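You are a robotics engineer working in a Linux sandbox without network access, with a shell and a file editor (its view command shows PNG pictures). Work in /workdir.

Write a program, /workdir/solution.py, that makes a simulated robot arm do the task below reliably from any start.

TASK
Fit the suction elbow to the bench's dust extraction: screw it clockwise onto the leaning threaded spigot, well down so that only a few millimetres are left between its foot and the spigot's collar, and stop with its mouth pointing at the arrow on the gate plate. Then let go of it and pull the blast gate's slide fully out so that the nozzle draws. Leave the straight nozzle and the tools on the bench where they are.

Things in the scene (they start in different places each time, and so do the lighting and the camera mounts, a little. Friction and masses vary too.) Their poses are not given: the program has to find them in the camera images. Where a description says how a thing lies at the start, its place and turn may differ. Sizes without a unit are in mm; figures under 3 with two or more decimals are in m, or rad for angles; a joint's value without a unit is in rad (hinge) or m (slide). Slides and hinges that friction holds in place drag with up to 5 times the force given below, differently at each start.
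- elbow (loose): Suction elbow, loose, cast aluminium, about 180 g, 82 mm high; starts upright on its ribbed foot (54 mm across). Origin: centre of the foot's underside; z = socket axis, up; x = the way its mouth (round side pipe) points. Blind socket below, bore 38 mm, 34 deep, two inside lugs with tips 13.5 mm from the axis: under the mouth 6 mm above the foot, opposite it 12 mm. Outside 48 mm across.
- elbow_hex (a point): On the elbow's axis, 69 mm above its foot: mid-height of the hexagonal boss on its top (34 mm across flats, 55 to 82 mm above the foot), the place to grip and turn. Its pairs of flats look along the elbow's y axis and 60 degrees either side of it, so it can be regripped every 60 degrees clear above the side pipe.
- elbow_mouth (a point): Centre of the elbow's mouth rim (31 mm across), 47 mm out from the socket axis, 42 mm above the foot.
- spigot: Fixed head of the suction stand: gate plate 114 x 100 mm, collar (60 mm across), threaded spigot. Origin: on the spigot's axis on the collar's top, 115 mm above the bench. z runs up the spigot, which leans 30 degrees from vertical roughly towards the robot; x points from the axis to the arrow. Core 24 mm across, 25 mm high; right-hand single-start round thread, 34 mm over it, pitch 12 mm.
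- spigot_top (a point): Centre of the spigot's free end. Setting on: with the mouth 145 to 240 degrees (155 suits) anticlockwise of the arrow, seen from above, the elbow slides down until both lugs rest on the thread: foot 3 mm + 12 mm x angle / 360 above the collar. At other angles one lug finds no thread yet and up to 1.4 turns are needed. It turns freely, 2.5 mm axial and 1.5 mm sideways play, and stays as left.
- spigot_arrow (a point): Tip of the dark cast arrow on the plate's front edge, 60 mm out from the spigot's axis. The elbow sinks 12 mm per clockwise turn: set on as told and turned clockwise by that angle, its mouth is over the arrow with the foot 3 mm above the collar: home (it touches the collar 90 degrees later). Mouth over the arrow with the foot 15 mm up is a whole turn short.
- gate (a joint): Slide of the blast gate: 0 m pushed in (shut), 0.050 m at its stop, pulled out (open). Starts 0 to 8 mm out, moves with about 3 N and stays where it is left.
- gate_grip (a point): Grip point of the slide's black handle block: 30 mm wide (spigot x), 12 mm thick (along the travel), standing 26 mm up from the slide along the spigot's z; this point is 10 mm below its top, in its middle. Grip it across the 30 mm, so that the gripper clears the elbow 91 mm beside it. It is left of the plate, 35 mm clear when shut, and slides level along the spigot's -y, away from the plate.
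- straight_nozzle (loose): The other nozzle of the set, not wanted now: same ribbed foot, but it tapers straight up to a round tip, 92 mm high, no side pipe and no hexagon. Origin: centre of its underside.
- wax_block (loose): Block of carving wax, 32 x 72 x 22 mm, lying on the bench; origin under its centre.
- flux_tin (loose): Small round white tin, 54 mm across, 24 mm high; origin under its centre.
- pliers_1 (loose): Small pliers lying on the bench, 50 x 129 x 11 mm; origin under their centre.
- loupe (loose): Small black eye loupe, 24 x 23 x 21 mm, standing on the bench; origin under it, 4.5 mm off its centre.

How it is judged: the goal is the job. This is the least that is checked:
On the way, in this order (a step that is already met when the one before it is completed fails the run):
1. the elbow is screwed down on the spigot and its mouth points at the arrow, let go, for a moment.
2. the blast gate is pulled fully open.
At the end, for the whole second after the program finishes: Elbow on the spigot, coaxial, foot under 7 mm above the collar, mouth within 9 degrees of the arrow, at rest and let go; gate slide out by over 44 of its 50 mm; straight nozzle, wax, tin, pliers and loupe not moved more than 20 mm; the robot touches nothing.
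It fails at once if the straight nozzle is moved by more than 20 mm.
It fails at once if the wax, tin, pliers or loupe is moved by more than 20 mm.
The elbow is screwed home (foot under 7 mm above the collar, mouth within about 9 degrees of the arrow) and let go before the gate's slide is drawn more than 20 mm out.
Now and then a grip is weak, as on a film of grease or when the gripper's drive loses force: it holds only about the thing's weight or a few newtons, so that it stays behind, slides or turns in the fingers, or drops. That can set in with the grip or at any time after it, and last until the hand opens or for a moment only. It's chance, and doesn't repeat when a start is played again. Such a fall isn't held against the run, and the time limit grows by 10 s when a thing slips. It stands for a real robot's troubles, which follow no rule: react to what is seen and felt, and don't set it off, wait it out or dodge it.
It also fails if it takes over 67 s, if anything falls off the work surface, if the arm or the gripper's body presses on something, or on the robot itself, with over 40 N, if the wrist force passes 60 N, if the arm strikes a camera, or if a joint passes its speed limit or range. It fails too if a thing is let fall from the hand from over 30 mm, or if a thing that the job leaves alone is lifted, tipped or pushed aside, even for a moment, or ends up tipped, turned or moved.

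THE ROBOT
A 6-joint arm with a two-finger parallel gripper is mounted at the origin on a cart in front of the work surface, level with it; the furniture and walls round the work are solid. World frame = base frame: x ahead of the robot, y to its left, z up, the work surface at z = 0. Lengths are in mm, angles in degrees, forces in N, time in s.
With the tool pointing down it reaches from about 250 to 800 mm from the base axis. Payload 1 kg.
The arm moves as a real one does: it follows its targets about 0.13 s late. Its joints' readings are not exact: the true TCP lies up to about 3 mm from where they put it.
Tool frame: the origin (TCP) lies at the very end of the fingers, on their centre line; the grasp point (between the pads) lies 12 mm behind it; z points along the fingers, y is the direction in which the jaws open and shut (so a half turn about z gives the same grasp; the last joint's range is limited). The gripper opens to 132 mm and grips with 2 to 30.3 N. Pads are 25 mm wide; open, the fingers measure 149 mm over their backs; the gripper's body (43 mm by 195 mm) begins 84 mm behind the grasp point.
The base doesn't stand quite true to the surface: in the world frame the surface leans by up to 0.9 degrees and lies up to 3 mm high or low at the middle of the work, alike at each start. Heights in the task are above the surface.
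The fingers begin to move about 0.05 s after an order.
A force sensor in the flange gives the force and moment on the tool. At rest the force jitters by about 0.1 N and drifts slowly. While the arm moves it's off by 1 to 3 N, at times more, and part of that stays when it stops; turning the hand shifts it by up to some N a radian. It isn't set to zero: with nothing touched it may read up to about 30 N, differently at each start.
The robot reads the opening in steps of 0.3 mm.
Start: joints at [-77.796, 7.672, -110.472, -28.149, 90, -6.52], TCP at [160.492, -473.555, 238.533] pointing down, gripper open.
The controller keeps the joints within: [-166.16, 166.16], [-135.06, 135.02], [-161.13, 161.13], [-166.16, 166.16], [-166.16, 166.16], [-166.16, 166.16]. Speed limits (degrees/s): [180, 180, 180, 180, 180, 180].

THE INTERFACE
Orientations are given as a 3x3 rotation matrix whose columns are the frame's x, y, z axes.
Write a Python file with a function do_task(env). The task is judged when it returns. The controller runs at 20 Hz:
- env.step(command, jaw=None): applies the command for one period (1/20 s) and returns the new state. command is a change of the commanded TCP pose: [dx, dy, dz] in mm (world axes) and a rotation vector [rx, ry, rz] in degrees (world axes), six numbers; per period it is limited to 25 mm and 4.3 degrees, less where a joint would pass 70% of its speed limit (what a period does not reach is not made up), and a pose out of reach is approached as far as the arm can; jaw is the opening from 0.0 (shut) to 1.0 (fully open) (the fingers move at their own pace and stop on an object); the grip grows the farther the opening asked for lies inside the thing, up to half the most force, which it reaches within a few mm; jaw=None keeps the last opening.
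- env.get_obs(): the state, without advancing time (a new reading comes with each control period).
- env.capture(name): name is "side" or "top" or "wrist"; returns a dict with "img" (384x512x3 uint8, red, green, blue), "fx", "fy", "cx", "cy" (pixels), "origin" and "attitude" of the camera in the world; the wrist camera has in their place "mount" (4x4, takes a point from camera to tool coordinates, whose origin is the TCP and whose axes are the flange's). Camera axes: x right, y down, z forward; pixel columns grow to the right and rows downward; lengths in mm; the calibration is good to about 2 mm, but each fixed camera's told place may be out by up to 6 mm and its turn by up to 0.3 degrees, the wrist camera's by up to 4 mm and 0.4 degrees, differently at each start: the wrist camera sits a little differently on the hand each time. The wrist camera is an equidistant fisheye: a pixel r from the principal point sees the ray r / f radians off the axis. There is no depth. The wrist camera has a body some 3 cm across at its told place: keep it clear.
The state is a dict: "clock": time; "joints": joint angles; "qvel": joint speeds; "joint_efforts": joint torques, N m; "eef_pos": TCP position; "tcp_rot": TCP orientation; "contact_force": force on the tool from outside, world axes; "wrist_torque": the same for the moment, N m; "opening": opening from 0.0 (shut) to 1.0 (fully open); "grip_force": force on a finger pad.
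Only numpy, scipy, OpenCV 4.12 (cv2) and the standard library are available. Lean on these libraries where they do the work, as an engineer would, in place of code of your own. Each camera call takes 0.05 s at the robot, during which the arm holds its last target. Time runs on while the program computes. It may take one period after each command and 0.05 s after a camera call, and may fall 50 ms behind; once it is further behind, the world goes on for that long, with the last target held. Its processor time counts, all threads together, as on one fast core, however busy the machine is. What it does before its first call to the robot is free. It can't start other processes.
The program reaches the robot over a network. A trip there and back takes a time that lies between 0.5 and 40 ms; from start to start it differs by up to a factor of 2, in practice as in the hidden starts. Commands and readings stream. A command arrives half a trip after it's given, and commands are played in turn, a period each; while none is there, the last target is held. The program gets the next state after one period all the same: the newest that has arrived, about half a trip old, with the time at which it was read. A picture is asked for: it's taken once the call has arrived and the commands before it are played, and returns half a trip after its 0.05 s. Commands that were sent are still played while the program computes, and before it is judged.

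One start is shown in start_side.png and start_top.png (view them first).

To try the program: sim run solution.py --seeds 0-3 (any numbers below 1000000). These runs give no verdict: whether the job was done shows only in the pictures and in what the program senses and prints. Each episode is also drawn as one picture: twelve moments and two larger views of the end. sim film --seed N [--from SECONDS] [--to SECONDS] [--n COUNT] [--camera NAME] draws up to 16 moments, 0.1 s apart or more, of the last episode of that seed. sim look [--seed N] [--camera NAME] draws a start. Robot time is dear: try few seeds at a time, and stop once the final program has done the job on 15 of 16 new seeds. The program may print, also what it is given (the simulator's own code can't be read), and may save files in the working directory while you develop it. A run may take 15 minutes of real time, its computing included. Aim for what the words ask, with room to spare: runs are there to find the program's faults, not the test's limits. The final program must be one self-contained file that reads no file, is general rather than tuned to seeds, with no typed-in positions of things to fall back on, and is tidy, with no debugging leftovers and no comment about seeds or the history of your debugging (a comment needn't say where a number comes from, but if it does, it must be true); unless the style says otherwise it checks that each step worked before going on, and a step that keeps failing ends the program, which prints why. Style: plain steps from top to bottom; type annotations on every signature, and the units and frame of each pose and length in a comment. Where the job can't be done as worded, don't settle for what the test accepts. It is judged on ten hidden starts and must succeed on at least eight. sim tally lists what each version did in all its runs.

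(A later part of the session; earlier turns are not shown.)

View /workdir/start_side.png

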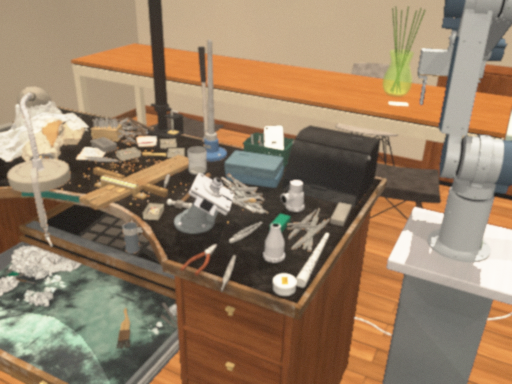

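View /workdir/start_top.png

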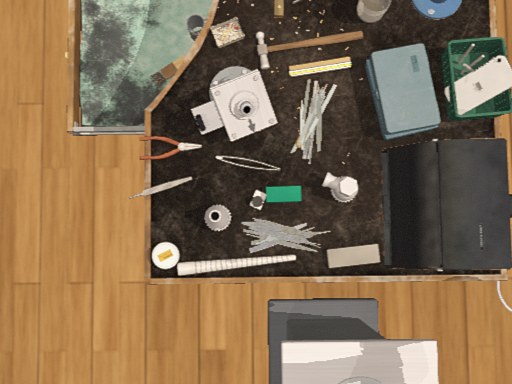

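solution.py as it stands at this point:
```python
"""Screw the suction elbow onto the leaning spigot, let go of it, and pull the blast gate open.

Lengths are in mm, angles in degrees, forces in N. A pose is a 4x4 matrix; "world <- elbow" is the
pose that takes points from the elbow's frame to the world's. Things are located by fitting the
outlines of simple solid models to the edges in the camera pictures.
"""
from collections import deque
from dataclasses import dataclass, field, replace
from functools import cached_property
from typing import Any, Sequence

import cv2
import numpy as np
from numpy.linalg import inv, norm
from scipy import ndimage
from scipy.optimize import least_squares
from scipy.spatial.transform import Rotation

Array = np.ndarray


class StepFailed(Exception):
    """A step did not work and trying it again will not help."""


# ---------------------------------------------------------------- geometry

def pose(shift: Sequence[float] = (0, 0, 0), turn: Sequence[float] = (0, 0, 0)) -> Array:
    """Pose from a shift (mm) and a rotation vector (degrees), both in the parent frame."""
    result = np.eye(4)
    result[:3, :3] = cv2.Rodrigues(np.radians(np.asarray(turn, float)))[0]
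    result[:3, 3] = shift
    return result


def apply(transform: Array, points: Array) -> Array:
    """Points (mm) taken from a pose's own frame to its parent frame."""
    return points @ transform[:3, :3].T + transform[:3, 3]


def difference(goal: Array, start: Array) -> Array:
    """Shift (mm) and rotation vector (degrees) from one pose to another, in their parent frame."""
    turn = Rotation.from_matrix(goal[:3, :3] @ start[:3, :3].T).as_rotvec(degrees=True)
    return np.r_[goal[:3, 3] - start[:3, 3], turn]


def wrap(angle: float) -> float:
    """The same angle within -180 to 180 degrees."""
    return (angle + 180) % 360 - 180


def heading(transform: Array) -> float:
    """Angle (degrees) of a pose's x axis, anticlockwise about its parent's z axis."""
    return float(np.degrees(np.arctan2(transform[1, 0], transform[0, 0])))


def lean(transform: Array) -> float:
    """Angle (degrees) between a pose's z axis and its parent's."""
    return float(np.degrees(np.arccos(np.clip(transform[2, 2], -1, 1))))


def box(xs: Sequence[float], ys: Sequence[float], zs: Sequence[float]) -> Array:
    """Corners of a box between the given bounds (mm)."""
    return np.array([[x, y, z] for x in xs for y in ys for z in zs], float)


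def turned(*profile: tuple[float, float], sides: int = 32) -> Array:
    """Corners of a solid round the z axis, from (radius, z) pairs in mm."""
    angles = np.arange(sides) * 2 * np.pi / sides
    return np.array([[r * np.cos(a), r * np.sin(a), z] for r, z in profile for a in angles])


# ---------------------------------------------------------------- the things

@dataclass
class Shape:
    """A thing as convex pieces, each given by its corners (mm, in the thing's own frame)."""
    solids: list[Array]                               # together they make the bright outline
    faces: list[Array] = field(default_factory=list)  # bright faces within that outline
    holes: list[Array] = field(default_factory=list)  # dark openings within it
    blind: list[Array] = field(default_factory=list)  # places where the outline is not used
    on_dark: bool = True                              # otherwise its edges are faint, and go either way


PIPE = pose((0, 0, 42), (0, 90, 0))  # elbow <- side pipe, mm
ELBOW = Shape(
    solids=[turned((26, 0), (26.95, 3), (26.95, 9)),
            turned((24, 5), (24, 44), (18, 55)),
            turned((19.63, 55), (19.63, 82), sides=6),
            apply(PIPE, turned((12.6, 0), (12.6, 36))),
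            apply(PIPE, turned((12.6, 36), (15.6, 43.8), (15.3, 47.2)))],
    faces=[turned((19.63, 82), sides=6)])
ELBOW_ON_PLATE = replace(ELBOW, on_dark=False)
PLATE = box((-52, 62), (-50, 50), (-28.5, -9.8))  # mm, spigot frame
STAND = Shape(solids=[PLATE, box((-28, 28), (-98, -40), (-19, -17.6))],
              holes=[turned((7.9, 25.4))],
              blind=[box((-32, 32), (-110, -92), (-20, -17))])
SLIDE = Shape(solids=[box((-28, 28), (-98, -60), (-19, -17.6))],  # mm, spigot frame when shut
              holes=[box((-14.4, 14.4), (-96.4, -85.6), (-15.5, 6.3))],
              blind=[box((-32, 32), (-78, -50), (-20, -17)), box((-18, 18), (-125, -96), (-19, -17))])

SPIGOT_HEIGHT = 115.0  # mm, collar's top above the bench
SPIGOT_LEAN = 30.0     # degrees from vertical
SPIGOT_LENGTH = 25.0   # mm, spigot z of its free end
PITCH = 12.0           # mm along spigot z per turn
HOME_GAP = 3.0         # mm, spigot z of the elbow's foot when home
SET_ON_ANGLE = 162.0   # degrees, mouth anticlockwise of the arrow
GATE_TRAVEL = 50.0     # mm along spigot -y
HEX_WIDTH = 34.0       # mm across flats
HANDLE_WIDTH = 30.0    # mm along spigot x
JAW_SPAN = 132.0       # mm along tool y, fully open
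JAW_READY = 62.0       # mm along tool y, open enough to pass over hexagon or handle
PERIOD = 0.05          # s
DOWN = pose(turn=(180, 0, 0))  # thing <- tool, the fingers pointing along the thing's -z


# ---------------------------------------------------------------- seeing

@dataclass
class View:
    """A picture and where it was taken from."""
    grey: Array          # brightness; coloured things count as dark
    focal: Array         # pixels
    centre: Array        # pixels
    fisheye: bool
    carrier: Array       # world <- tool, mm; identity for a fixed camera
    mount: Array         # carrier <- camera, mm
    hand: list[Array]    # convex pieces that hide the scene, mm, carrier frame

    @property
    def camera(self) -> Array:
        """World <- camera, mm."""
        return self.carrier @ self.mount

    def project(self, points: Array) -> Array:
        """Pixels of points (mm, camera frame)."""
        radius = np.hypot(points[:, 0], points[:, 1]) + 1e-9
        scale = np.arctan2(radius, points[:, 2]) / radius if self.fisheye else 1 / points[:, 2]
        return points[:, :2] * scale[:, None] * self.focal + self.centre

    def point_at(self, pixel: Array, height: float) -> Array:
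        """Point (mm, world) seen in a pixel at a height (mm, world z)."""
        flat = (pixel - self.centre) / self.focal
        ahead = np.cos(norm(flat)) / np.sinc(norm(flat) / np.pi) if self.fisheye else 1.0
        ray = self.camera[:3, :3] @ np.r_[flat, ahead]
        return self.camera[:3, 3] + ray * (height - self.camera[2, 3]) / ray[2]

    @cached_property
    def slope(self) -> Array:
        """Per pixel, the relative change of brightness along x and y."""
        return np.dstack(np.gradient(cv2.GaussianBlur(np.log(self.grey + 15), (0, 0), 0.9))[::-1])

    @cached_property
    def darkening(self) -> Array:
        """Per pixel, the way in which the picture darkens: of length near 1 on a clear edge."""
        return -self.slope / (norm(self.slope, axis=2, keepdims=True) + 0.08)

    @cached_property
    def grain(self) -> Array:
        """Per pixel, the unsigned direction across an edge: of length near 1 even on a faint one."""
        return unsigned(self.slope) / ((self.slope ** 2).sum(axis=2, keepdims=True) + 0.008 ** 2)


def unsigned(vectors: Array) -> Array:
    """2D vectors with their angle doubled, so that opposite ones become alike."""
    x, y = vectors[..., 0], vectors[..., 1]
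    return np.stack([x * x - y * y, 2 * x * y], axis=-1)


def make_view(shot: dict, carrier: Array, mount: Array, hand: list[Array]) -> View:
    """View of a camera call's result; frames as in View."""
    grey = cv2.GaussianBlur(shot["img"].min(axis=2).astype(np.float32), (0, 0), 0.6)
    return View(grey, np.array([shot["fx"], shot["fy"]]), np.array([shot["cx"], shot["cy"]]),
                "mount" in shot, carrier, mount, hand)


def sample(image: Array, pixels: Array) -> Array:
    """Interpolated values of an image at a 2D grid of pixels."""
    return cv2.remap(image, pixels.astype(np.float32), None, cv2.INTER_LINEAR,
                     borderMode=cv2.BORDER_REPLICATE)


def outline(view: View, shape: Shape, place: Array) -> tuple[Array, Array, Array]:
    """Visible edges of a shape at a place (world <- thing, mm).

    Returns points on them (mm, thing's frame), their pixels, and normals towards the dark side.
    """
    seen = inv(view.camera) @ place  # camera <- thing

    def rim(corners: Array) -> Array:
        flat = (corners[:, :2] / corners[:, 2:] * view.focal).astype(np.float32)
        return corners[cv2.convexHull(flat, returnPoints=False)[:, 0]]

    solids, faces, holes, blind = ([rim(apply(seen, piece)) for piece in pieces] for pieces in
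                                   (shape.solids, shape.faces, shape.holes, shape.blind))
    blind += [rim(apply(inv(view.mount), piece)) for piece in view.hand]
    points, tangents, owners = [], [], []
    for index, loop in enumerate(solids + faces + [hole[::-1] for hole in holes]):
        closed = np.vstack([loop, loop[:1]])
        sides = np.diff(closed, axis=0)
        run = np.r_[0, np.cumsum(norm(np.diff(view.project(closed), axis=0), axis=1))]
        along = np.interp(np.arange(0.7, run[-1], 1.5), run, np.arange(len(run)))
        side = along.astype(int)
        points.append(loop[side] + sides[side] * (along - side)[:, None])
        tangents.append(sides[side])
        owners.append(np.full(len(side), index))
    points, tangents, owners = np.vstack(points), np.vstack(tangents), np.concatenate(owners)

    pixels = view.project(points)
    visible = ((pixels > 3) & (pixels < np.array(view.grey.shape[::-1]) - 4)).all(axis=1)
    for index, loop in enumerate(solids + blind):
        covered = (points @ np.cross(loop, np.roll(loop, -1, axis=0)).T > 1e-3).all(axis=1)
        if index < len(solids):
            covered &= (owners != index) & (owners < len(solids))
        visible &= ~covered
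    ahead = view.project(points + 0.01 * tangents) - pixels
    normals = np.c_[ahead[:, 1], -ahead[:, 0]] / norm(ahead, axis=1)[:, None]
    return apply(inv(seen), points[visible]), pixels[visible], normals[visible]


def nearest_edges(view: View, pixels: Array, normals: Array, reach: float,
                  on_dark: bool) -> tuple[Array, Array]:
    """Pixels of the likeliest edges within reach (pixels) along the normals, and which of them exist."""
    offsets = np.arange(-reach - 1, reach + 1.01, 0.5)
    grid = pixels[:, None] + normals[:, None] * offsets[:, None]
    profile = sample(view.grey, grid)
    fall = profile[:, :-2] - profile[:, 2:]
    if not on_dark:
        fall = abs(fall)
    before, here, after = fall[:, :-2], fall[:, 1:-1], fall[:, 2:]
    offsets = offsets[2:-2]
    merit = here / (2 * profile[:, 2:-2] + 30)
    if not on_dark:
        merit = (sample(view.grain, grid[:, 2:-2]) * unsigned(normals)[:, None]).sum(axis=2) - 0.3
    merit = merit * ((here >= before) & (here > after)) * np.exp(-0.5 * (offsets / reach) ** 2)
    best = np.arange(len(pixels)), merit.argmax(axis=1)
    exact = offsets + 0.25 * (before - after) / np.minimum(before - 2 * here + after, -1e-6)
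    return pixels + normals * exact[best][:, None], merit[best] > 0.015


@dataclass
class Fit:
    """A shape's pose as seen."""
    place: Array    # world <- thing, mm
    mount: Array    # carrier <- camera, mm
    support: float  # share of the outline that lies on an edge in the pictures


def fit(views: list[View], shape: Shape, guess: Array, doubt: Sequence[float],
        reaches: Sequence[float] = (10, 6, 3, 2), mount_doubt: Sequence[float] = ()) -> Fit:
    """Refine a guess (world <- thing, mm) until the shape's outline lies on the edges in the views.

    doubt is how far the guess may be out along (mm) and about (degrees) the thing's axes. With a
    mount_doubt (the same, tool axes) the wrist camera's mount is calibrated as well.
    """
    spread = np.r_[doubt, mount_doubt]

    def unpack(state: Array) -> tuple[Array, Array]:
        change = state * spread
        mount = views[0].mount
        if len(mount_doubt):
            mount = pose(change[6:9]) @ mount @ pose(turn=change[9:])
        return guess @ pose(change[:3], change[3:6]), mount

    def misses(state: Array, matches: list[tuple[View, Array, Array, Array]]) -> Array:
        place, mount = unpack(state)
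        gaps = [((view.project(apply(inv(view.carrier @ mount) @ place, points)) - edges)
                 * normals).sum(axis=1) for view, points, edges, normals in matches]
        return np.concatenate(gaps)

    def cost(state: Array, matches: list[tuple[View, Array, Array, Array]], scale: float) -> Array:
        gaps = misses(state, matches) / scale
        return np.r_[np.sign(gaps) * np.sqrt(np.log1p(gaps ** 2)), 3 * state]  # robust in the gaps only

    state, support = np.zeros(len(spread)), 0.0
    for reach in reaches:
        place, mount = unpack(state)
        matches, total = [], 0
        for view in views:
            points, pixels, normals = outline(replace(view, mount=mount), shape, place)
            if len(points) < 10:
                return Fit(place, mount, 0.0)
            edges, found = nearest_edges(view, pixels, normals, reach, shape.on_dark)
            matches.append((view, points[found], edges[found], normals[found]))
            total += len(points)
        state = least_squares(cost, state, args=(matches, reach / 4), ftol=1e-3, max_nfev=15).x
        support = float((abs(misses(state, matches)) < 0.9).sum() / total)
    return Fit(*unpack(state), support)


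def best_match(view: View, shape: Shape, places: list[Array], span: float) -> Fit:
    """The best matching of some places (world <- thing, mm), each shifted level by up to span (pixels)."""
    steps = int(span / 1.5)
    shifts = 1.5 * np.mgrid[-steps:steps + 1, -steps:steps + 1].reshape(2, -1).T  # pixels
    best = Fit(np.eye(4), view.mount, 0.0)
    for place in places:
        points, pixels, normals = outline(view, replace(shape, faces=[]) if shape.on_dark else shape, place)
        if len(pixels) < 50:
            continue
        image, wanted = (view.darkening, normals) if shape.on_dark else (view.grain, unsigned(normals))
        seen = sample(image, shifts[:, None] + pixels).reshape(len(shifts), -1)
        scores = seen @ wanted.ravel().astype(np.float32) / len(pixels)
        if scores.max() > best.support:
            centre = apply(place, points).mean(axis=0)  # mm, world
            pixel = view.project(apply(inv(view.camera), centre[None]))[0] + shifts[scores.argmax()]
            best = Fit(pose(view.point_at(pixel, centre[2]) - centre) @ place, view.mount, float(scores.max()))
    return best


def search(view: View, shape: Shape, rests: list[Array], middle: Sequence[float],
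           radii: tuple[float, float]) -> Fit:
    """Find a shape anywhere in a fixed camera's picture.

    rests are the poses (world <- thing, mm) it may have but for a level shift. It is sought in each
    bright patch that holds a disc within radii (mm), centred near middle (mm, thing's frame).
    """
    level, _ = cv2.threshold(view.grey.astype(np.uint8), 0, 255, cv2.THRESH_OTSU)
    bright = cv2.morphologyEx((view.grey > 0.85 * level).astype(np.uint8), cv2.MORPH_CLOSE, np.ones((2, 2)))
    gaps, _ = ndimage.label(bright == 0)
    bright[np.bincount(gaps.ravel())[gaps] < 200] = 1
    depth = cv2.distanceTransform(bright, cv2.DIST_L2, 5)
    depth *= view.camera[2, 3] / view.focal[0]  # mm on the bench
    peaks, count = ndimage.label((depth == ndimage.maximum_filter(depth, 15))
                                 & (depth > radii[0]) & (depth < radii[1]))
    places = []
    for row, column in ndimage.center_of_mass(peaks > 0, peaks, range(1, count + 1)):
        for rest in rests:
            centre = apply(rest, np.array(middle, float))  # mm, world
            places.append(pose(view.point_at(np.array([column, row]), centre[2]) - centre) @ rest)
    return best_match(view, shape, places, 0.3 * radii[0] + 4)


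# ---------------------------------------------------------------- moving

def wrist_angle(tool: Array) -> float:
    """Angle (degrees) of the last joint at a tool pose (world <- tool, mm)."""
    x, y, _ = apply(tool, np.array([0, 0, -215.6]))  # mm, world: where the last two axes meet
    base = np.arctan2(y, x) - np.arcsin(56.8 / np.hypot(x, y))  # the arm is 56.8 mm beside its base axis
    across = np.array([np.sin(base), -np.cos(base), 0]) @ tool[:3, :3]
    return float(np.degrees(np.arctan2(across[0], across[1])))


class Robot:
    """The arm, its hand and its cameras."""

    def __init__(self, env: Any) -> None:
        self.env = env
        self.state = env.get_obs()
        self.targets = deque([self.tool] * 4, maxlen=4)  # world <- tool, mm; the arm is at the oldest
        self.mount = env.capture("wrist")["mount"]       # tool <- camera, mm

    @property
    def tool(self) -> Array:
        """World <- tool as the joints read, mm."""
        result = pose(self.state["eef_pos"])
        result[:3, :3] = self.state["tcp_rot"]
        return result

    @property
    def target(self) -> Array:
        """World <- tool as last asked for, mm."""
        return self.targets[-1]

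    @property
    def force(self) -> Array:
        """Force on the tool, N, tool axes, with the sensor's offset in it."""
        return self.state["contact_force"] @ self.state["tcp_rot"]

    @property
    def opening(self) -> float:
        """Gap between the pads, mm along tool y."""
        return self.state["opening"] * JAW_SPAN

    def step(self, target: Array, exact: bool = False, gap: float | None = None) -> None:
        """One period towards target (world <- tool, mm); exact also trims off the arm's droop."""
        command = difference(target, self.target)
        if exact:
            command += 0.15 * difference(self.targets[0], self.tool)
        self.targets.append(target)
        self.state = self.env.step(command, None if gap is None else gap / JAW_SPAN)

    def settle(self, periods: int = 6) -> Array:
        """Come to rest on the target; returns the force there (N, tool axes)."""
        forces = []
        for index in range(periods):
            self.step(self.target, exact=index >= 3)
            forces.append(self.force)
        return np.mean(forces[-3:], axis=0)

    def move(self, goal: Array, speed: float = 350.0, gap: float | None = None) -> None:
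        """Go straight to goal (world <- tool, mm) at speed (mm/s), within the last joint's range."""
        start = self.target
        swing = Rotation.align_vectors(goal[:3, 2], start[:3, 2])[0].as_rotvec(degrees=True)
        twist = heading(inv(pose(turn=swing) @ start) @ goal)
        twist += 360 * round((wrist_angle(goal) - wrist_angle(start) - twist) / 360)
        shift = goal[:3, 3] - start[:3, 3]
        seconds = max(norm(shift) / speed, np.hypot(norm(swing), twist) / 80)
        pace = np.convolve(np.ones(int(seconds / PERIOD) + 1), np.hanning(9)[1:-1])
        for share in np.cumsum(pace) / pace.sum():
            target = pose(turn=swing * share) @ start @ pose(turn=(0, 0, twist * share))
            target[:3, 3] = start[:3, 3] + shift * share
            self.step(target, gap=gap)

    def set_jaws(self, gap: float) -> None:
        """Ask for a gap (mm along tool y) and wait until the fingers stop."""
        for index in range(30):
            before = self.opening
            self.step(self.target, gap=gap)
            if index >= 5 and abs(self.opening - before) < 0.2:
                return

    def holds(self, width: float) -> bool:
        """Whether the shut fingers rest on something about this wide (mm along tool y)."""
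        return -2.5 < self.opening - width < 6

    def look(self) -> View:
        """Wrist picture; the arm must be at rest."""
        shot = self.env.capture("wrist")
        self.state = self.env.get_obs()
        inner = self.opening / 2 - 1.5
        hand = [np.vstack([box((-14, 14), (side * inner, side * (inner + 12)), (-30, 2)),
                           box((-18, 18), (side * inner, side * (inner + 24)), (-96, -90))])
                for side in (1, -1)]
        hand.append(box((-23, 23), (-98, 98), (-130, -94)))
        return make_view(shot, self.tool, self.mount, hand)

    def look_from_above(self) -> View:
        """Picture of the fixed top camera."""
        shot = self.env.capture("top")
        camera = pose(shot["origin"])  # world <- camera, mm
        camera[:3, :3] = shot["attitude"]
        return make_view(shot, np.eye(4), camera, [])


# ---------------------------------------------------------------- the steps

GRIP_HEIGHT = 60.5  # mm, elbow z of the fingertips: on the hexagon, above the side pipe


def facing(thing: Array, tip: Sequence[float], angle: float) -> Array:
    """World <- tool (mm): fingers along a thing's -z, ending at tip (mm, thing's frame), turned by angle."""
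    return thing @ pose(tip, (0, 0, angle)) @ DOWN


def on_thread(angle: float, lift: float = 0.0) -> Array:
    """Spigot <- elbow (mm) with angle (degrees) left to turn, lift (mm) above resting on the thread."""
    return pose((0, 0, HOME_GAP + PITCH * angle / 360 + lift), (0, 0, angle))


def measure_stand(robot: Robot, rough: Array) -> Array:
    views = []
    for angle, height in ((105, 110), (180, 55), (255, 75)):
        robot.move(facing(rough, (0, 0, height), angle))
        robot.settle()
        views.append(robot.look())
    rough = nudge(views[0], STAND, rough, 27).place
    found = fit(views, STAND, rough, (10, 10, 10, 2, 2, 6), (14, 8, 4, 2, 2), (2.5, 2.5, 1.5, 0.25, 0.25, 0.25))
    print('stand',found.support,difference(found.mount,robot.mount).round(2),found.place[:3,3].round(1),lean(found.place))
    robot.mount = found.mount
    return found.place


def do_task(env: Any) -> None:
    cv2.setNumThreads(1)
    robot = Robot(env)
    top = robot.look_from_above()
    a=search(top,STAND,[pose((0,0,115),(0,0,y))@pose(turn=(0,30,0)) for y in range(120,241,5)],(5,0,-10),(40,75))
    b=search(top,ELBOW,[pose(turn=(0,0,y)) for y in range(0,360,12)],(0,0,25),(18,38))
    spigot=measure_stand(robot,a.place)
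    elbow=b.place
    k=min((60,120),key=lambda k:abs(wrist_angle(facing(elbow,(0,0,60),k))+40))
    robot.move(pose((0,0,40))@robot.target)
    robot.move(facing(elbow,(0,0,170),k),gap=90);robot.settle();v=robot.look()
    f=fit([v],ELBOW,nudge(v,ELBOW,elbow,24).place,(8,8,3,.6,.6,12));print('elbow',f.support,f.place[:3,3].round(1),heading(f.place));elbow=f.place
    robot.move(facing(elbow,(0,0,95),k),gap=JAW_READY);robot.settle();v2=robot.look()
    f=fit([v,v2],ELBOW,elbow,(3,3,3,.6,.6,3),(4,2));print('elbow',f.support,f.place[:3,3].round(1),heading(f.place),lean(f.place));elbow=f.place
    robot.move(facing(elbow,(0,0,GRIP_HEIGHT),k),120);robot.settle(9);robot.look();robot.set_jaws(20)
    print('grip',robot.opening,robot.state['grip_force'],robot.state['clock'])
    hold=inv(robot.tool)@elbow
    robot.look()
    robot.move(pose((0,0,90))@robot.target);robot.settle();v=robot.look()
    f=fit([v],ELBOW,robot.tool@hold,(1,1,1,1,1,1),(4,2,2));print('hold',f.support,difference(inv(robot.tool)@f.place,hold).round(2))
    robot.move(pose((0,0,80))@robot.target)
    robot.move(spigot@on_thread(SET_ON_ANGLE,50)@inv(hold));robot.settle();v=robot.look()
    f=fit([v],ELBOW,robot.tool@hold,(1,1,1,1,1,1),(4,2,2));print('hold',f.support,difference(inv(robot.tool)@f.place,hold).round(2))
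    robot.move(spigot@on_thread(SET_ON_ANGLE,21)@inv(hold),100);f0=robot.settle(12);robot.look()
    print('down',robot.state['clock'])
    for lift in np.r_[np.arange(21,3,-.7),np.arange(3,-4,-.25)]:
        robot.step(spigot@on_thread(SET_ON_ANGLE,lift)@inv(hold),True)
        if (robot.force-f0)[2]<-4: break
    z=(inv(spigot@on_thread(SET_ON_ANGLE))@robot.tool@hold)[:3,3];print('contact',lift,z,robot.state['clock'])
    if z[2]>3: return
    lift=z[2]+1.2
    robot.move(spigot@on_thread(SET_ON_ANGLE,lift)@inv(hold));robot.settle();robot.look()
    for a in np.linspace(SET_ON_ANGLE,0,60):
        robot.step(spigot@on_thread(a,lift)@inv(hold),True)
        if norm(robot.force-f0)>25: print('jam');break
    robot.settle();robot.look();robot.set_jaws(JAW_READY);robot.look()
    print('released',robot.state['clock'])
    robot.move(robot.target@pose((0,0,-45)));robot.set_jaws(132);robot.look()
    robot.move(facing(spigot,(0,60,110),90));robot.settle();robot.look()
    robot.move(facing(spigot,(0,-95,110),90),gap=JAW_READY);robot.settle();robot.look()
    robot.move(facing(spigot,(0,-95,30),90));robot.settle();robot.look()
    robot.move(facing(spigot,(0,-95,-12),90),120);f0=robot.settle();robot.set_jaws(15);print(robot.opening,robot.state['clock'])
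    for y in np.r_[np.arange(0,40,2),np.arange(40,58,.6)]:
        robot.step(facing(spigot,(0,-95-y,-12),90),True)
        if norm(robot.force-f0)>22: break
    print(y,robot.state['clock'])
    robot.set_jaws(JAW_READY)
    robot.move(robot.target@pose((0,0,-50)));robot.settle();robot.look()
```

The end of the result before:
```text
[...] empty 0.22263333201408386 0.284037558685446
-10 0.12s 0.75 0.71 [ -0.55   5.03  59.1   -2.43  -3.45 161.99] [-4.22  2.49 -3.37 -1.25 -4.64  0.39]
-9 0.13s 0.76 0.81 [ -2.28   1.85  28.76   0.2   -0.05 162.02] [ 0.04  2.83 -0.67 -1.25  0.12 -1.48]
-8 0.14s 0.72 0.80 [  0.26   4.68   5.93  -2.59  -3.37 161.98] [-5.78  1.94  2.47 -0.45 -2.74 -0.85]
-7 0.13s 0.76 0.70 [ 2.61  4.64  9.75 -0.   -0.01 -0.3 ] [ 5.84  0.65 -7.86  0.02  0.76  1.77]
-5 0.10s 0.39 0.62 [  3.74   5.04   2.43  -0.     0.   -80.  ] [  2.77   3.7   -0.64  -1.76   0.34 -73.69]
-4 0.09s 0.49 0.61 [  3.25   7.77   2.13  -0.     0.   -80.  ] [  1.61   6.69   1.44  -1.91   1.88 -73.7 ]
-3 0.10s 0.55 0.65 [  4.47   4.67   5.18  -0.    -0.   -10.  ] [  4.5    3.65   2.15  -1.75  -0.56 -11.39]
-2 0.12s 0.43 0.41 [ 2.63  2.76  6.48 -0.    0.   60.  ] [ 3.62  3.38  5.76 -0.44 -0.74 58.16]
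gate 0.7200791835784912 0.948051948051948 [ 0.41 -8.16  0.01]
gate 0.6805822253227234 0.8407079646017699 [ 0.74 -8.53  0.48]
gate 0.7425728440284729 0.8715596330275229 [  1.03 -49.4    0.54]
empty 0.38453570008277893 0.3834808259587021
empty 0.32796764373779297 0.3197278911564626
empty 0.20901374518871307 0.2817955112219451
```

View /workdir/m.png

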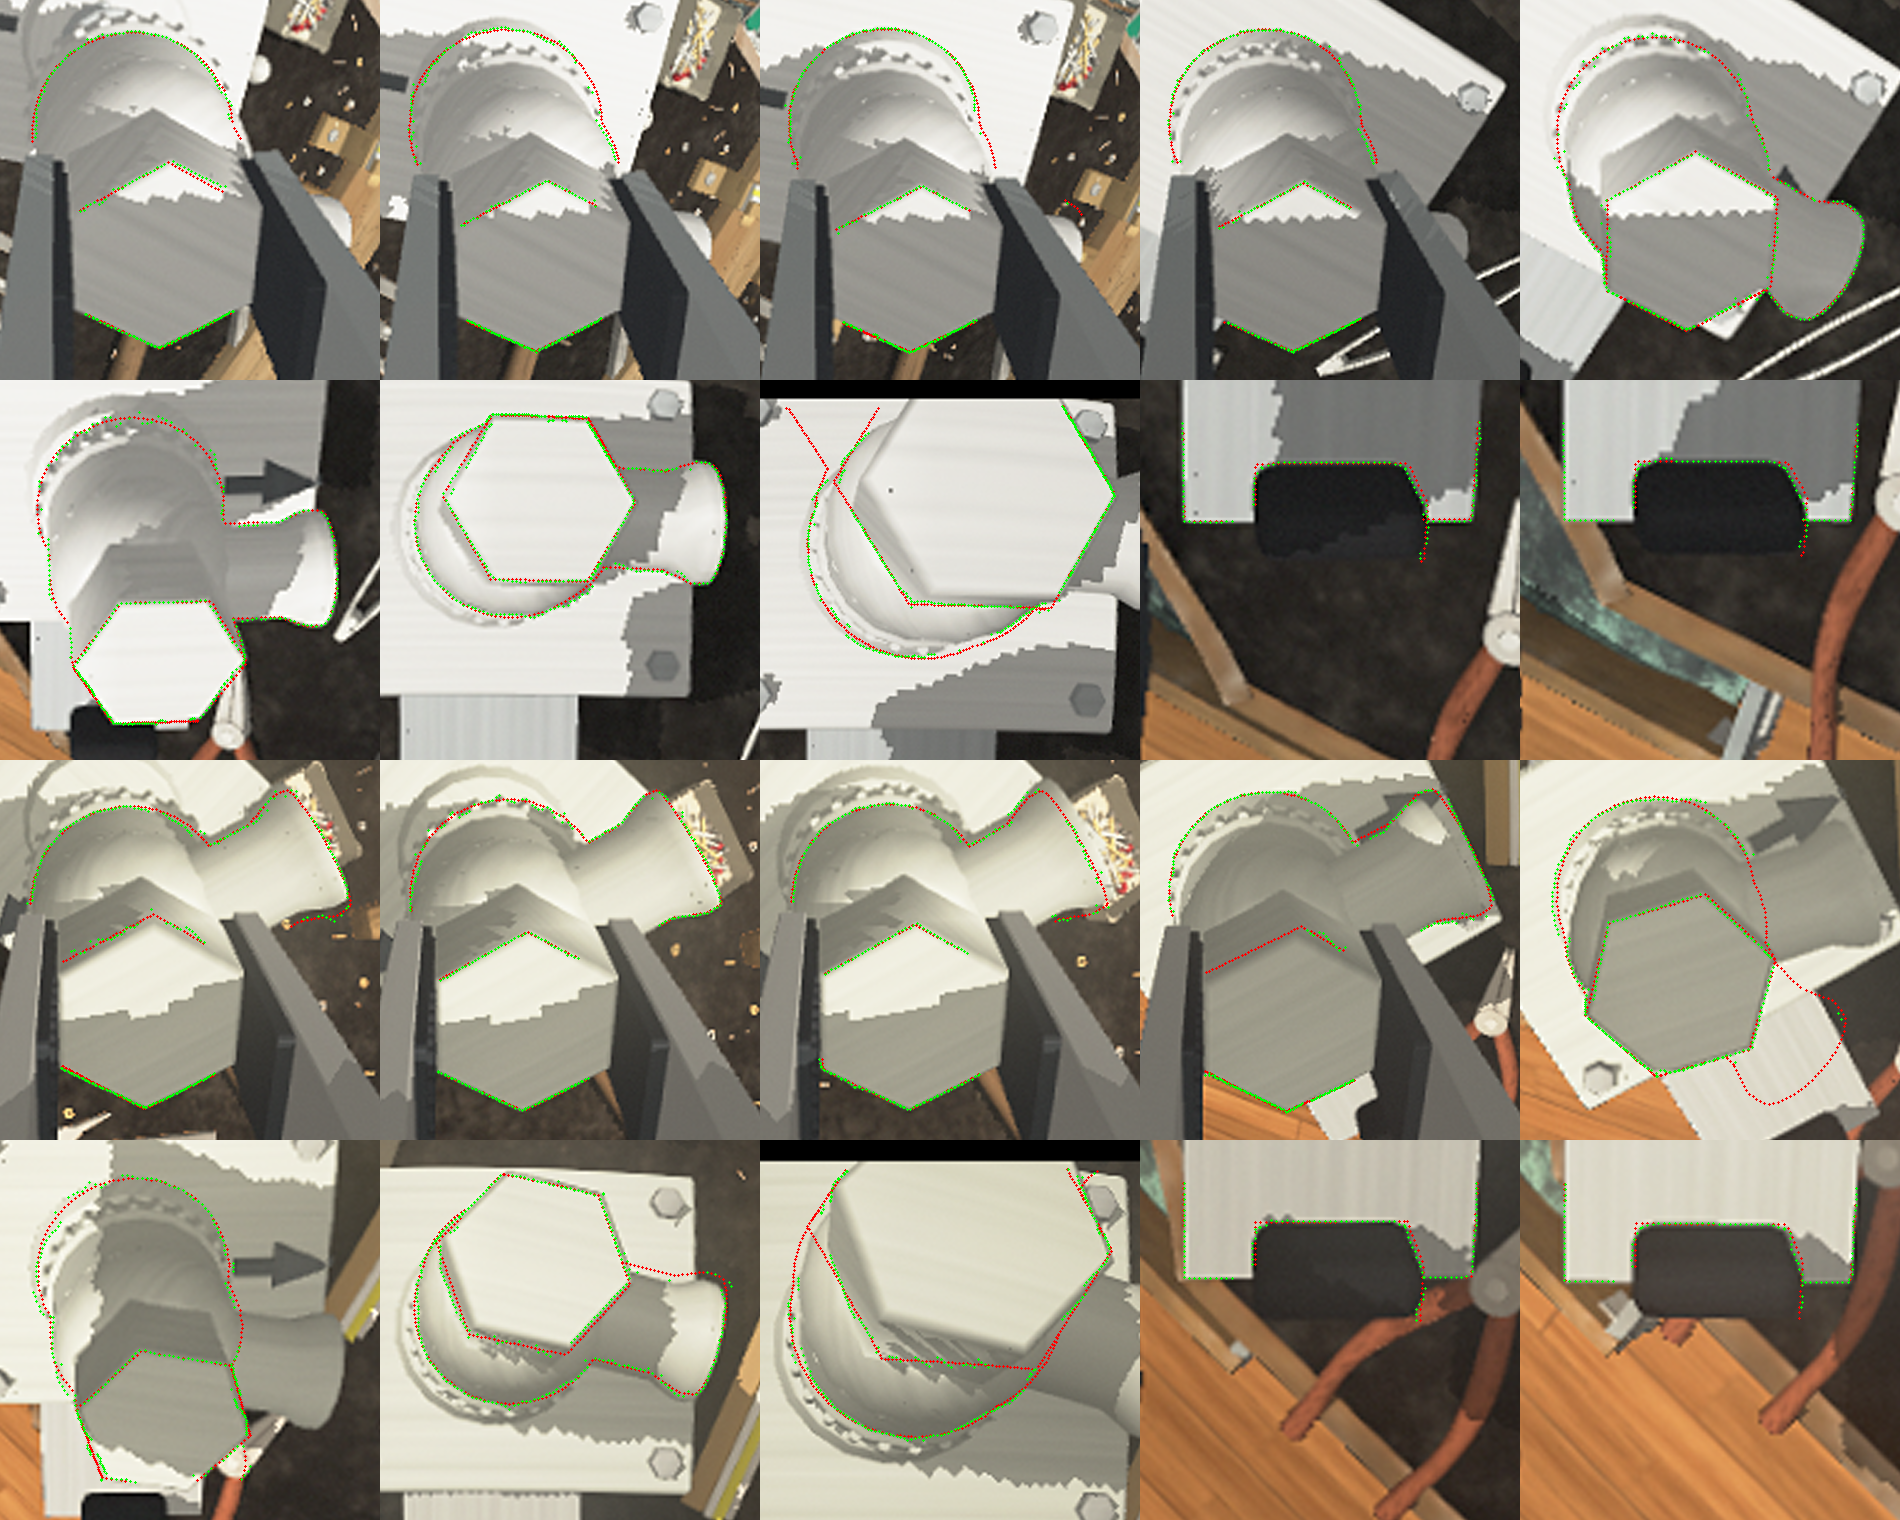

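```bash
cd /workdir; cat > ed.py <<'E'
s=open('solution.py').read()
def rep(a,b):
    global s
    assert s.count(a)==1,(s.count(a),a)
    s=s.replace(a,b)
def sect(a,b,new):
    global s
    i=s.index(a);j=s.index(b,i) if b else len(s);s=s[:i]+new+s[j:]
def done(): open('solution.py','w').write(s)
E
python3 - <<'E'
from ed import *
rep("and go either way\n","and go either way\n    lowest: float = -np.inf                           # edges below this z (mm) are not used\n")
rep("replace(ELBOW, on_dark=False)","replace(ELBOW, on_dark=False, lowest=25.0)  # the foot merges with the collar")
rep("    return apply(inv(seen), points[visible]), pixels","    points = apply(inv(seen), points)\n    visible &= points[:, 2] > shape.lowest\n    return points[visible], pixels")
rep("from collections import deque\n","")
sect("        self.targets = deque","    @property",'''        self.start = self.tool                      # world <- tool, mm
        self.target = self.tool                     # world <- tool as last asked for, mm
        self.mount = env.capture("wrist")["mount"]  # tool <- camera, mm

''')
sect("    @property\n    def target","    @property\n    def force","")
sect("    def step(","    def move(",'''    def step(self, target: Array, gap: float | None = None) -> None:
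        """One period towards a near target (world <- tool, mm) and a finger gap (mm along tool y)."""
        self.state = self.env.step(difference(target, self.target), None if gap is None else gap / JAW_SPAN)
        self.target = target

    def settle(self) -> Array:
        """Wait until the arm is at rest; returns the force then (N, tool axes)."""
        tools, forces = [], []
        for _ in range(18):
            self.step(self.target)
            tools.append(self.tool)
            forces.append(self.force)
            if len(tools) >= 4 and norm(difference(tools[-1], tools[-3]) * (1, 1, 1, 2, 2, 2)) < 0.25:
                break
        return np.mean(forces[-4:], axis=0)

''')
sect("    def set_jaws(","    def holds(",'''    def grip(self, width: float) -> None:
        """Shut the fingers on something this wide (mm along tool y), slowly at the end."""
        for gap in np.r_[[width + 9] * 3, np.arange(width + 8, width - 4, -1.2), [width - 12] * 4]:
            self.step(self.target, gap)

    def release(self) -> None:
        """Open the fingers, slowly at first so as not to flick the thing."""
        for gap in np.r_[self.opening + np.arange(-2, 6, 1.5), [JAW_READY] * 4]:
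            self.step(self.target, max(gap, 0.0))

''')
rep('''        shot = self.env.capture("wrist")
        self.state = self.env.get_obs()
''','''        before = self.tool
        shot = self.env.capture("wrist")
        self.state = self.env.get_obs()
''')
rep("make_view(shot, self.tool, self.mount, hand)","make_view(shot, (before + self.tool) / 2, self.mount, hand)")
rep('''"""Wrist picture; the arm must be at rest."""\n''','''"""Wrist picture, taken once the arm is at rest."""\n        self.settle()\n''')
rep("HANDLE_WIDTH = 30.0    # mm along spigot x\n","""GRIP_HEIGHT = 60.5     # mm, elbow z of the fingertips: on the hexagon, above the side pipe
HANDLE_WIDTH = 30.0    # mm along spigot x
HANDLE_Y = -91.0       # mm, spigot y of the handle's middle when the gate is shut
HANDLE_Z = -11.5       # mm, spigot z of the fingertips on the handle, 6 mm above the slide
""")
rep("PERIOD = 0.05          # s\n","PERIOD = 0.05          # s\nTRIES = 4              # of each step\n")
sect("GRIP_HEIGHT = 60.5  # mm",None,'''def facing(thing: Array, tip: Sequence[float], angle: float) -> Array:
    """World <- tool (mm) with the fingers along the -z of a thing (world <- thing, mm).

    They end at tip (mm, thing's frame); tool x lies angle (degrees) anticlockwise of the thing's x.
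    """
    return thing @ pose(tip, (0, 0, angle)) @ DOWN


def on_thread(angle: float, lift: float = 0.0) -> Array:
    """Spigot <- elbow (mm) with angle (degrees) left to turn, lift (mm, spigot z) off the thread."""
    return pose((0, 0, HOME_GAP + PITCH * angle / 360 + lift), (0, 0, angle))


def give_way(force: Array | float, allowed: float) -> Array:
    """Shift (mm per period, along the force's axes) that eases a force (N) beyond what is allowed."""
    return np.clip(0.04 * (force - np.clip(force, -allowed, allowed)), -0.4, 0.4)


def find_stand(top: View) -> Array:
    """Rough world <- spigot (mm) from the top camera."""
    rests = [pose((0, 0, SPIGOT_HEIGHT), (0, 0, turn)) @ pose(turn=(0, SPIGOT_LEAN, 0))
             for turn in range(120, 241, 5)]
    found = search(top, STAND, rests, (5, 0, -10), (40, 75))
    if found.support < 0.4:
        raise StepFailed("the suction stand is not to be seen")
    return found.place


def find_elbow(top: View) -> Array:
    """Rough world <- elbow (mm) from the top camera."""
    found = search(top, ELBOW, [pose(turn=(0, 0, turn)) for turn in range(0, 360, 12)], (0, 0, 25), (18, 38))
    if found.support < 0.55:
        raise StepFailed("the elbow is not to be seen standing on the bench")
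    return found.place


def measure_stand(robot: Robot, rough: Array) -> Array:
    """World <- spigot (mm) from a rough one; three turns of the wrist also calibrate its camera."""
    views = []
    for angle, height in ((255, 110), (180, 55), (105, 80)):  # degrees; mm, spigot z
        robot.move(facing(rough, (0, 0, height), angle))
        views.append(robot.look())
    guess = best_match(views[0], STAND, [rough], 27).place
    found = fit(views, STAND, guess, (10, 10, 10, 2, 2, 6), (14, 8, 4, 2, 2), (2.5, 2.5, 1.5, 0.25, 0.25, 0.25))
    if found.support < 0.6 or abs(lean(found.place) - SPIGOT_LEAN) > 3:
        raise StepFailed("the wrist camera cannot make out the gate plate")
    robot.mount = found.mount
    return found.place


def choose_flats(elbow: Array, spigot: Array, angles: Sequence[float]) -> float:
    """Tool angle (degrees, elbow frame) on the hexagon that keeps the wrist farthest from its limits.

    The hand goes from elbow (world <- elbow, mm) through angles on the spigot (world <- spigot, mm).
    """
    places = [elbow] + [spigot @ on_thread(angle) for angle in np.linspace(*angles, 9)]
    return min(range(0, 360, 60), key=lambda flats: max(
        abs(wrist_angle(facing(place, (0, 0, GRIP_HEIGHT), flats))) for place in places))


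def measure_elbow(robot: Robot, rough: Array, flats: float) -> Array | None:
    """World <- elbow (mm) on the bench from two wrist views, or None if it does not stand near rough."""
    robot.move(facing(rough, (0, 0, 170), flats) @ pose((-45, 0, 0)), gap=90)
    far = robot.look()
    turns = [rough @ pose(turn=(0, 0, turn)) for turn in range(-20, 21, 10)]
    found = fit([far], ELBOW, best_match(far, ELBOW, turns, 27).place, (8, 8, 1.5, 0.4, 0.4, 12), (6, 3, 2))
    if found.support < 0.55:
        return None
    robot.move(facing(found.place, (0, 0, 98), flats))
    found = fit([far, robot.look()], ELBOW, found.place, (3, 3, 3, 0.3, 0.3, 3), (5, 3, 2))
    return found.place if found.support >= 0.5 else None


def measure_hold(robot: Robot, hold: Array, shape: Shape) -> Array:
    """Tool <- elbow (mm) as seen now: hold, unless it has slid along the fingers or swung between them."""
    view = robot.look()
    points, _, normals = outline(view, shape, view.carrier @ hold)
    if len(points) < 30:
        return hold
    pads = pose((0, 0, -10))  # tool <- middle of the gripped area, mm
    holds = [hold] + [pads @ pose((0, 0, slide), (0, swing, 0)) @ inv(pads) @ hold
                      for slide in range(-12, 19) for swing in np.arange(-30, 31, 1.5)]
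    pixels = view.project(np.vstack([apply(inv(view.mount) @ each, points) for each in holds]))
    scores = agreement(view, shape, pixels.reshape(len(holds), -1, 2), normals)
    if scores.max() < max(0.4, 1.4 * scores[0]):
        return hold
    print("The elbow has shifted in the fingers.")
    return holds[scores.argmax()]


def pick_up(robot: Robot, elbow: Array, flats: float) -> Array:
    """Grip the elbow (world <- elbow, mm) and lift it just off the bench; returns tool <- elbow (mm)."""
    robot.move(facing(elbow, (0, 0, GRIP_HEIGHT), flats), 100, JAW_READY)
    robot.grip(HEX_WIDTH)
    along, _, depth = (inv(robot.tool) @ elbow)[:3, 3]  # mm, tool frame; the pads centre it in y
    robot.move(pose((0, 0, 25)) @ robot.target, 150)
    return pose((along, 0, depth)) @ DOWN @ pose(turn=(0, 0, -flats))


def lower(robot: Robot, way: Array, drops: Array) -> bool:
    """Move along way (unit vector, world) by each of drops (mm from here); True at the first touch."""
    start = robot.target
    pushes = []
    for drop in drops:
        robot.step(pose(way * drop) @ start)
        pushes.append(-robot.state["contact_force"] @ way)
        if len(pushes) > 6 and min(pushes[-2:]) - np.median(pushes[:-3]) > 2.0:
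            return True
    return False


def put_back(robot: Robot, hold: Array, place: Array) -> None:
    """Stand the held elbow (hold: tool <- elbow, mm) at its place (world <- elbow, mm) and let go."""
    if (robot.target @ hold)[2, 3] > 60:
        robot.move(robot.target @ pose((0, 0, -45)), 150)
        robot.move(pose((0, 0, 150)) @ place @ inv(hold))
        hold = measure_hold(robot, hold, ELBOW)
    robot.move(pose((0, 0, 15)) @ place @ inv(hold), 250)
    robot.settle()
    lower(robot, np.array([0, 0, -1.0]), np.arange(0, 22, 0.8))
    robot.release()
    robot.move(pose((0, 0, 50)) @ robot.target)


def carry(robot: Robot, hold: Array, spigot: Array) -> None:
    """Bring the elbow (hold: tool <- elbow, mm) over the end of the spigot (world <- spigot, mm)."""
    robot.move(pose((0, 0, 125)) @ robot.target)
    if robot.holds(HEX_WIDTH):
        robot.move(spigot @ on_thread(SET_ON_ANGLE, 42) @ inv(hold), 300)
    if robot.holds(HEX_WIDTH):
        robot.move(spigot @ on_thread(SET_ON_ANGLE, 27) @ inv(hold), 60)


def set_on(robot: Robot, hold: Array, spigot: Array) -> tuple[Array, bool]:
    """Lower the elbow onto the thread of the spigot (world <- spigot, mm).

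    Returns the hold (tool <- elbow, mm) as it is then, and whether the lugs have reached the thread.
    """
    seen = measure_hold(robot, hold, ELBOW_ON_PLATE)
    if seen is not hold:
        hold = seen
        robot.move(spigot @ on_thread(SET_ON_ANGLE, 27) @ inv(hold), 60)
        robot.settle()
    lower(robot, -spigot[:3, 2], np.r_[np.arange(0, 24, 0.7), np.arange(24, 33, 0.3)])
    robot.step(pose(1.5 * spigot[:3, 2]) @ robot.target)
    hold = measure_hold(robot, hold, ELBOW_ON_PLATE)
    miss = inv(spigot @ on_thread(SET_ON_ANGLE)) @ robot.tool @ hold  # resting elbow <- elbow, mm
    print('DBG set on', miss[:3, 3].round(1), round(lean(miss), 1), robot.state['clock'])
    return hold, bool(abs(miss[2, 3]) < 4.5 and norm(miss[:2, 3]) < 9 and robot.holds(HEX_WIDTH))


def screw(robot: Robot, hold: Array, spigot: Array, angle: float, end: float = 0.0) -> None:
    """Turn the held elbow along the thread from angle to end (degrees left to turn), and let go.

    hold is tool <- elbow and spigot is world <- spigot, both mm.
    """
    free = robot.settle()
    lift = (inv(spigot @ on_thread(angle)) @ robot.target @ hold)[2, 3]  # mm, spigot z
    for share in ramp(abs(angle - end) / 65):
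        robot.step(spigot @ on_thread(angle + (end - angle) * share, lift) @ inv(hold))
        lift -= give_way((robot.force - free)[2], 4.0)
        if norm(robot.force - free) > 35 or not robot.holds(HEX_WIDTH):
            print("The elbow binds or has left the fingers.")
            break
    robot.settle()
    robot.release()
    robot.move(robot.target @ pose((0, 0, -45)), 200)


def look_at_head(robot: Robot, spigot: Array) -> float | None:
    """Degrees that the elbow has left to turn on the spigot (world <- spigot, mm); None if not on it."""
    robot.move(facing(spigot, (0, -75, 118), 90), gap=JAW_READY)
    view = robot.look()
    sag = pose((0.5, 0, 0), (0, 2, 0))  # mm, spigot frame: let go, it leans downhill within its play
    places = [spigot @ sag @ on_thread(angle) for angle in range(-96, 505, 8)]
    found = best_match(view, ELBOW_ON_PLATE, places, 8)
    match = found.support
    found = fit([view], ELBOW_ON_PLATE, found.place, (1.5, 1.5, 4, 1, 1, 6), (3, 2, 2))
    seen = inv(spigot) @ found.place  # spigot <- elbow, mm
    print('DBG head', round(match, 2), round(found.support, 2), difference(seen, np.eye(4)).round(1), robot.state['clock'])
    if match < 0.42 or found.support < 0.5:
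        return None
    by_height = (seen[2, 3] - HOME_GAP) * 360 / PITCH
    return by_height + wrap(heading(seen) - by_height)


def put_on_spigot(robot: Robot, rough: Array, spigot: Array) -> float:
    """Fetch the elbow from about rough (world <- elbow, mm) and screw it on (spigot: world <- spigot, mm).

    Returns the degrees that it is then seen to have left to turn.
    """
    for _ in range(TRIES + 1):
        flats = choose_flats(rough, spigot, (SET_ON_ANGLE, 0))
        elbow = measure_elbow(robot, rough, flats)
        if elbow is None:
            print("The elbow is not where it was: looking for it again.")
            rough = find_elbow_again(robot)
            continue
        rough = pose(elbow[:3, 3], (0, 0, heading(elbow)))

        hold = pick_up(robot, elbow, flats)
        seen = measure_hold(robot, hold, ELBOW)
        if not robot.holds(HEX_WIDTH):
            print("The elbow stayed behind: gripping it again.")
            robot.move(pose((0, 0, 40)) @ robot.target, gap=JAW_READY)
            continue
        if seen is not hold or robot.state["grip_force"] < 8:
            print("The grip on the elbow is weak: gripping it again.")
            put_back(robot, seen, elbow)
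            continue

        carry(robot, hold, spigot)
        if robot.holds(HEX_WIDTH):
            hold, seated = set_on(robot, hold, spigot)
            if seated:
                screw(robot, hold, spigot, SET_ON_ANGLE)
            elif robot.holds(HEX_WIDTH):
                print("The elbow did not reach the thread: gripping it again.")
                put_back(robot, hold, elbow)
                continue
            else:
                robot.move(robot.target @ pose((0, 0, -45)), 200, JAW_READY)
        if norm((inv(spigot) @ robot.target)[:2, 3]) < 40:
            angle = look_at_head(robot, spigot)
            if angle is not None:
                return angle
        print("The elbow has dropped: looking for it again.")
        rough = find_elbow_again(robot)
    raise StepFailed("the elbow could not be set on the spigot")


def find_elbow_again(robot: Robot) -> Array:
    """Swing the arm out of the top camera's way; returns a rough world <- elbow (mm)."""
    robot.move(pose((0, 0, max(0.0, robot.start[2, 3] - robot.target[2, 3]))) @ robot.target, gap=JAW_READY)
    robot.move(pose(turn=(0, 0, 40)) @ robot.start)
    return find_elbow(robot.look_from_above())


def turn_home(robot: Robot, spigot: Array, angle: float | None) -> None:
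    """Regrip and turn the elbow, angle (degrees) short of home, until it is seen home.

    spigot is world <- spigot, mm.
    """
    for attempt in range(TRIES + 1):
        if angle is None:
            raise StepFailed("the elbow is no longer to be seen on the spigot")
        if abs(angle) < 5:
            print(f"The elbow is home, its mouth {angle:.1f} degrees from the arrow.")
            return
        if attempt == TRIES:
            raise StepFailed(f"the elbow stays {angle:.0f} degrees from home")
        print(f"The elbow is {angle:.0f} degrees from home: turning it again.")
        end = max(0.0, angle - 240)
        elbow = spigot @ on_thread(angle)  # world <- elbow, mm
        flats = choose_flats(elbow, spigot, (angle, end))
        robot.move(facing(elbow, (0, 0, 105), flats))
        robot.move(facing(elbow, (0, 0, GRIP_HEIGHT + 1.5), flats), 100)
        robot.settle()
        robot.grip(HEX_WIDTH)
        screw(robot, inv(robot.target) @ elbow, spigot, angle, end)
        angle = look_at_head(robot, spigot)


def measure_gate(robot: Robot, spigot: Array) -> Array:
    """Shift of the slide from shut (mm, spigot frame) as seen now; spigot is world <- spigot, mm."""
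    view = robot.look()
    places = [spigot @ pose((0, -out, 0)) for out in np.arange(0, GATE_TRAVEL + 1, 2)]
    found = fit([view], SLIDE, best_match(view, SLIDE, places, 3).place, (1, 3, 0.3, 0.1, 0.1, 0.1), (3, 2))
    if found.support < 0.45:
        raise StepFailed("the wrist camera cannot make out the gate's slide")
    return (inv(spigot) @ found.place)[:3, 3]


def pull(robot: Robot, distance: float) -> None:
    """Grip the gate's handle, draw it along tool -x to its stop, about distance (mm) away, and let go."""
    free = robot.settle()
    robot.grip(HANDLE_WIDTH)
    start = robot.tool  # world <- tool, mm
    drags = []
    for _ in range(90):
        force = robot.force - free
        left = distance + (inv(start) @ robot.tool)[0, 3]  # mm along tool -x
        drags.append(force[0])
        at_stop = left < 3 and force[0] > np.median(drags) + 7
        if at_stop or left < -3 or force[0] > 30 or norm(force) > 42 or not robot.holds(HANDLE_WIDTH):
            break
        robot.step(robot.target @ pose((-1.8 if left > 11 else -0.5, *give_way(force[1:], 4.0))))
    robot.step(robot.target @ pose(((inv(robot.target) @ robot.tool)[0, 3] - 0.5, 0, 0)))
    robot.release()


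def open_gate(robot: Robot, spigot: Array) -> None:
    """Pull the slide until it is seen at its stop; spigot is world <- spigot, mm."""
    robot.move(facing(spigot, (0, HANDLE_Y - 4, 35), 90), gap=JAW_READY)
    for attempt in range(TRIES + 1):
        across, along, _ = measure_gate(robot, spigot)  # mm, spigot x and y
        if -along > GATE_TRAVEL - 2.5:
            print(f"The gate is open by {-along:.1f} mm.")
            return
        if attempt == TRIES:
            raise StepFailed(f"the gate stays only {-along:.0f} mm open")
        if attempt > 0:
            print(f"The gate is only {-along:.0f} mm open: pulling it again.")
            robot.move(facing(spigot, (across, HANDLE_Y + along, 30), 90))
        robot.move(facing(spigot, (across, HANDLE_Y + along, HANDLE_Z), 90), 100)
        pull(robot, GATE_TRAVEL + along)
        robot.move(robot.target @ pose((0, 0, -46)), 200)


def do_task(env: Any) -> None:
    """Fit the elbow and open the gate; prints why if it has to stop."""
    cv2.setNumThreads(1)
    robot = Robot(env)
    try:
        top = robot.look_from_above()
        elbow = find_elbow(top)                         # world <- elbow, mm
        spigot = measure_stand(robot, find_stand(top))  # world <- spigot, mm
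        angle = put_on_spigot(robot, elbow, spigot)     # degrees left to turn
        turn_home(robot, spigot, angle)
        open_gate(robot, spigot)
    except StepFailed as reason:
        print(f"Stopped: {reason}.")
''')
sect("        seconds = max(","            target = pose(turn=swing * share)",'''        for share in ramp(max(norm(shift) / speed, np.hypot(norm(swing), twist) / 80)):
''')
rep("self.step(target, gap=gap)","self.step(target, gap)")
rep("class Robot:",'''def ramp(seconds: float) -> Array:
    """Share of a move done after each period: so many seconds at full speed, eased at both ends."""
    pace = np.convolve(np.ones(int(seconds / PERIOD) + 1), np.hanning(9)[1:-1])
    return np.cumsum(pace) / pace.sum()


class Robot:''')
sect("        image, wanted =","        if scores.max() > best","        scores = agreement(view, shape, shifts[:, None] + pixels, normals)\n")
rep("def best_match(",'''def agreement(view: View, shape: Shape, pixels: Array, normals: Array) -> Array:
    """For each row of outline pixels, how well the picture has edges across their normals: at most 1."""
    image, wanted = (view.darkening, normals) if shape.on_dark else (view.grain, unsigned(normals))
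    return np.einsum("ijk,jk->i", sample(image, pixels), wanted.astype(np.float32)) / len(normals)


def best_match(''')
done()
E
cat solution.py rec.py > dev.py; sim run dev.py --seeds 1-4
```

```text
seed 1: ran (65.33 s, 1.62 s of it while the program computed)
  peaks (forces smoothed over 0.04 s; joint_speed as a share of its limit): {'wrist_N': 33.69, 'joint_speed': 0.52}
  printed:
    DBG set on [ 1.5 -0.3 -3.2] 0.3 20.6
    DBG head 0.58 0.51 [ -2.    4.7  12.6  -1.1   2.4 -10. ] 26.5417
    The elbow is 350 degrees from home: turning it again.
    The elbow binds or has left the fingers.
    DBG head 0.61 0.53 [ -4.2  -0.6   3.5   2.8   0.9 154.5] 37.9917
    The elbow is 155 degrees from home: turning it again.
    The elbow binds or has left the fingers.
    DBG head 0.63 0.52 [ -4.2  -0.6   3.1   3.    1.  151.9] 46.6833
    The elbow is 152 degrees from home: turning it again.
    The elbow binds or has left the fingers.
    DBG head 0.59 0.57 [ -4.1  -0.4   2.6   3.1   0.9 149.8] 55.325
    The elbow is 150 degrees from home: turning it again.
    The elbow binds or has left the fingers.
    DBG head 0.6 0.54 [-4.200e+00 -1.000e-01  1.700e+00  3.400e+00  7.000e-01  1.458e+02] 63.85
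    Stopped: the elbow stays -214 degrees from home.
    saved /workdir/data/r_4b53.pkl t 63.9667
seed 2: ran (43.97 s, 0.96 s of it while the program computed)
  peaks (forces smoothed over 0.04 s; joint_speed as a share of its limit): {'wrist_N': 21.67, 'joint_speed': 0.55}
  printed:
    DBG set on [ 1.6  0.1 -2.2] 0.3 22.025
    DBG head 0.66 0.76 [ 0.8  2.   4.3 -0.6  1.2 -5.3] 27.8583
    The elbow is -5 degrees from home: turning it again.
    DBG head 0.72 0.73 [ 1.6  1.4  1.6  1.1  0.7 -1.1] 35.35
    The elbow is home, its mouth -1.1 degrees from the arrow.
    The gate is open by 50.3 mm.
    saved /workdir/data/r_b543.pkl t 42.5917
seed 3: ran (44.23 s, 1.17 s of it while the program computed)
  peaks (forces smoothed over 0.04 s; joint_speed as a share of its limit): {'wrist_N': 37.73, 'joint_speed': 0.5}
  printed:
    DBG set on [ 1.5 -0.1 -1.9] 0.3 19.3
    DBG head 0.52 0.62 [ -0.2   4.6   8.   -1.3   1.9 -11.8] 25.2333
    The elbow is -12 degrees from home: turning it again.
    DBG head 0.68 0.75 [ 0.2  1.9 -4.8  0.3  2.1 -4.5] 32.8667
    The elbow is -365 degrees from home: turning it again.
    The elbow binds or has left the fingers.
    DBG head 0.36 0.39 [-12.1  32.5  -6.5   0.    2.1  -0.5] 42.825
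    Stopped: the elbow is no longer to be seen on the spigot.
    saved /workdir/data/r_038a.pkl t 42.9167
seed 4: ran (34.9 s, 1.35 s of it while the program computed)
  peaks (forces smoothed over 0.04 s; joint_speed as a share of its limit): {'wrist_N': 15.45, 'joint_speed': 0.51}
  printed:
    DBG set on [ 1.5 -0.2 -1.7] 0.3 20.5583
    DBG head 0.7 0.71 [ 0.5  1.7  3.5  1.1  1.1 -2.9] 26.4917
    The elbow is home, its mouth -2.9 degrees from the arrow.
    The gate is open by 50.2 mm.
    saved /workdir/data/r_1631.pkl t 33.525
seed 1 drawn, picture: /workdir/pics/film_8_1.png
seed 2 drawn, picture: /workdir/pics/film_8_2.png
seed 3 drawn, picture: /workdir/pics/film_8_3.png
seed 4 drawn, picture: /workdir/pics/film_8_4.png
4 run
```

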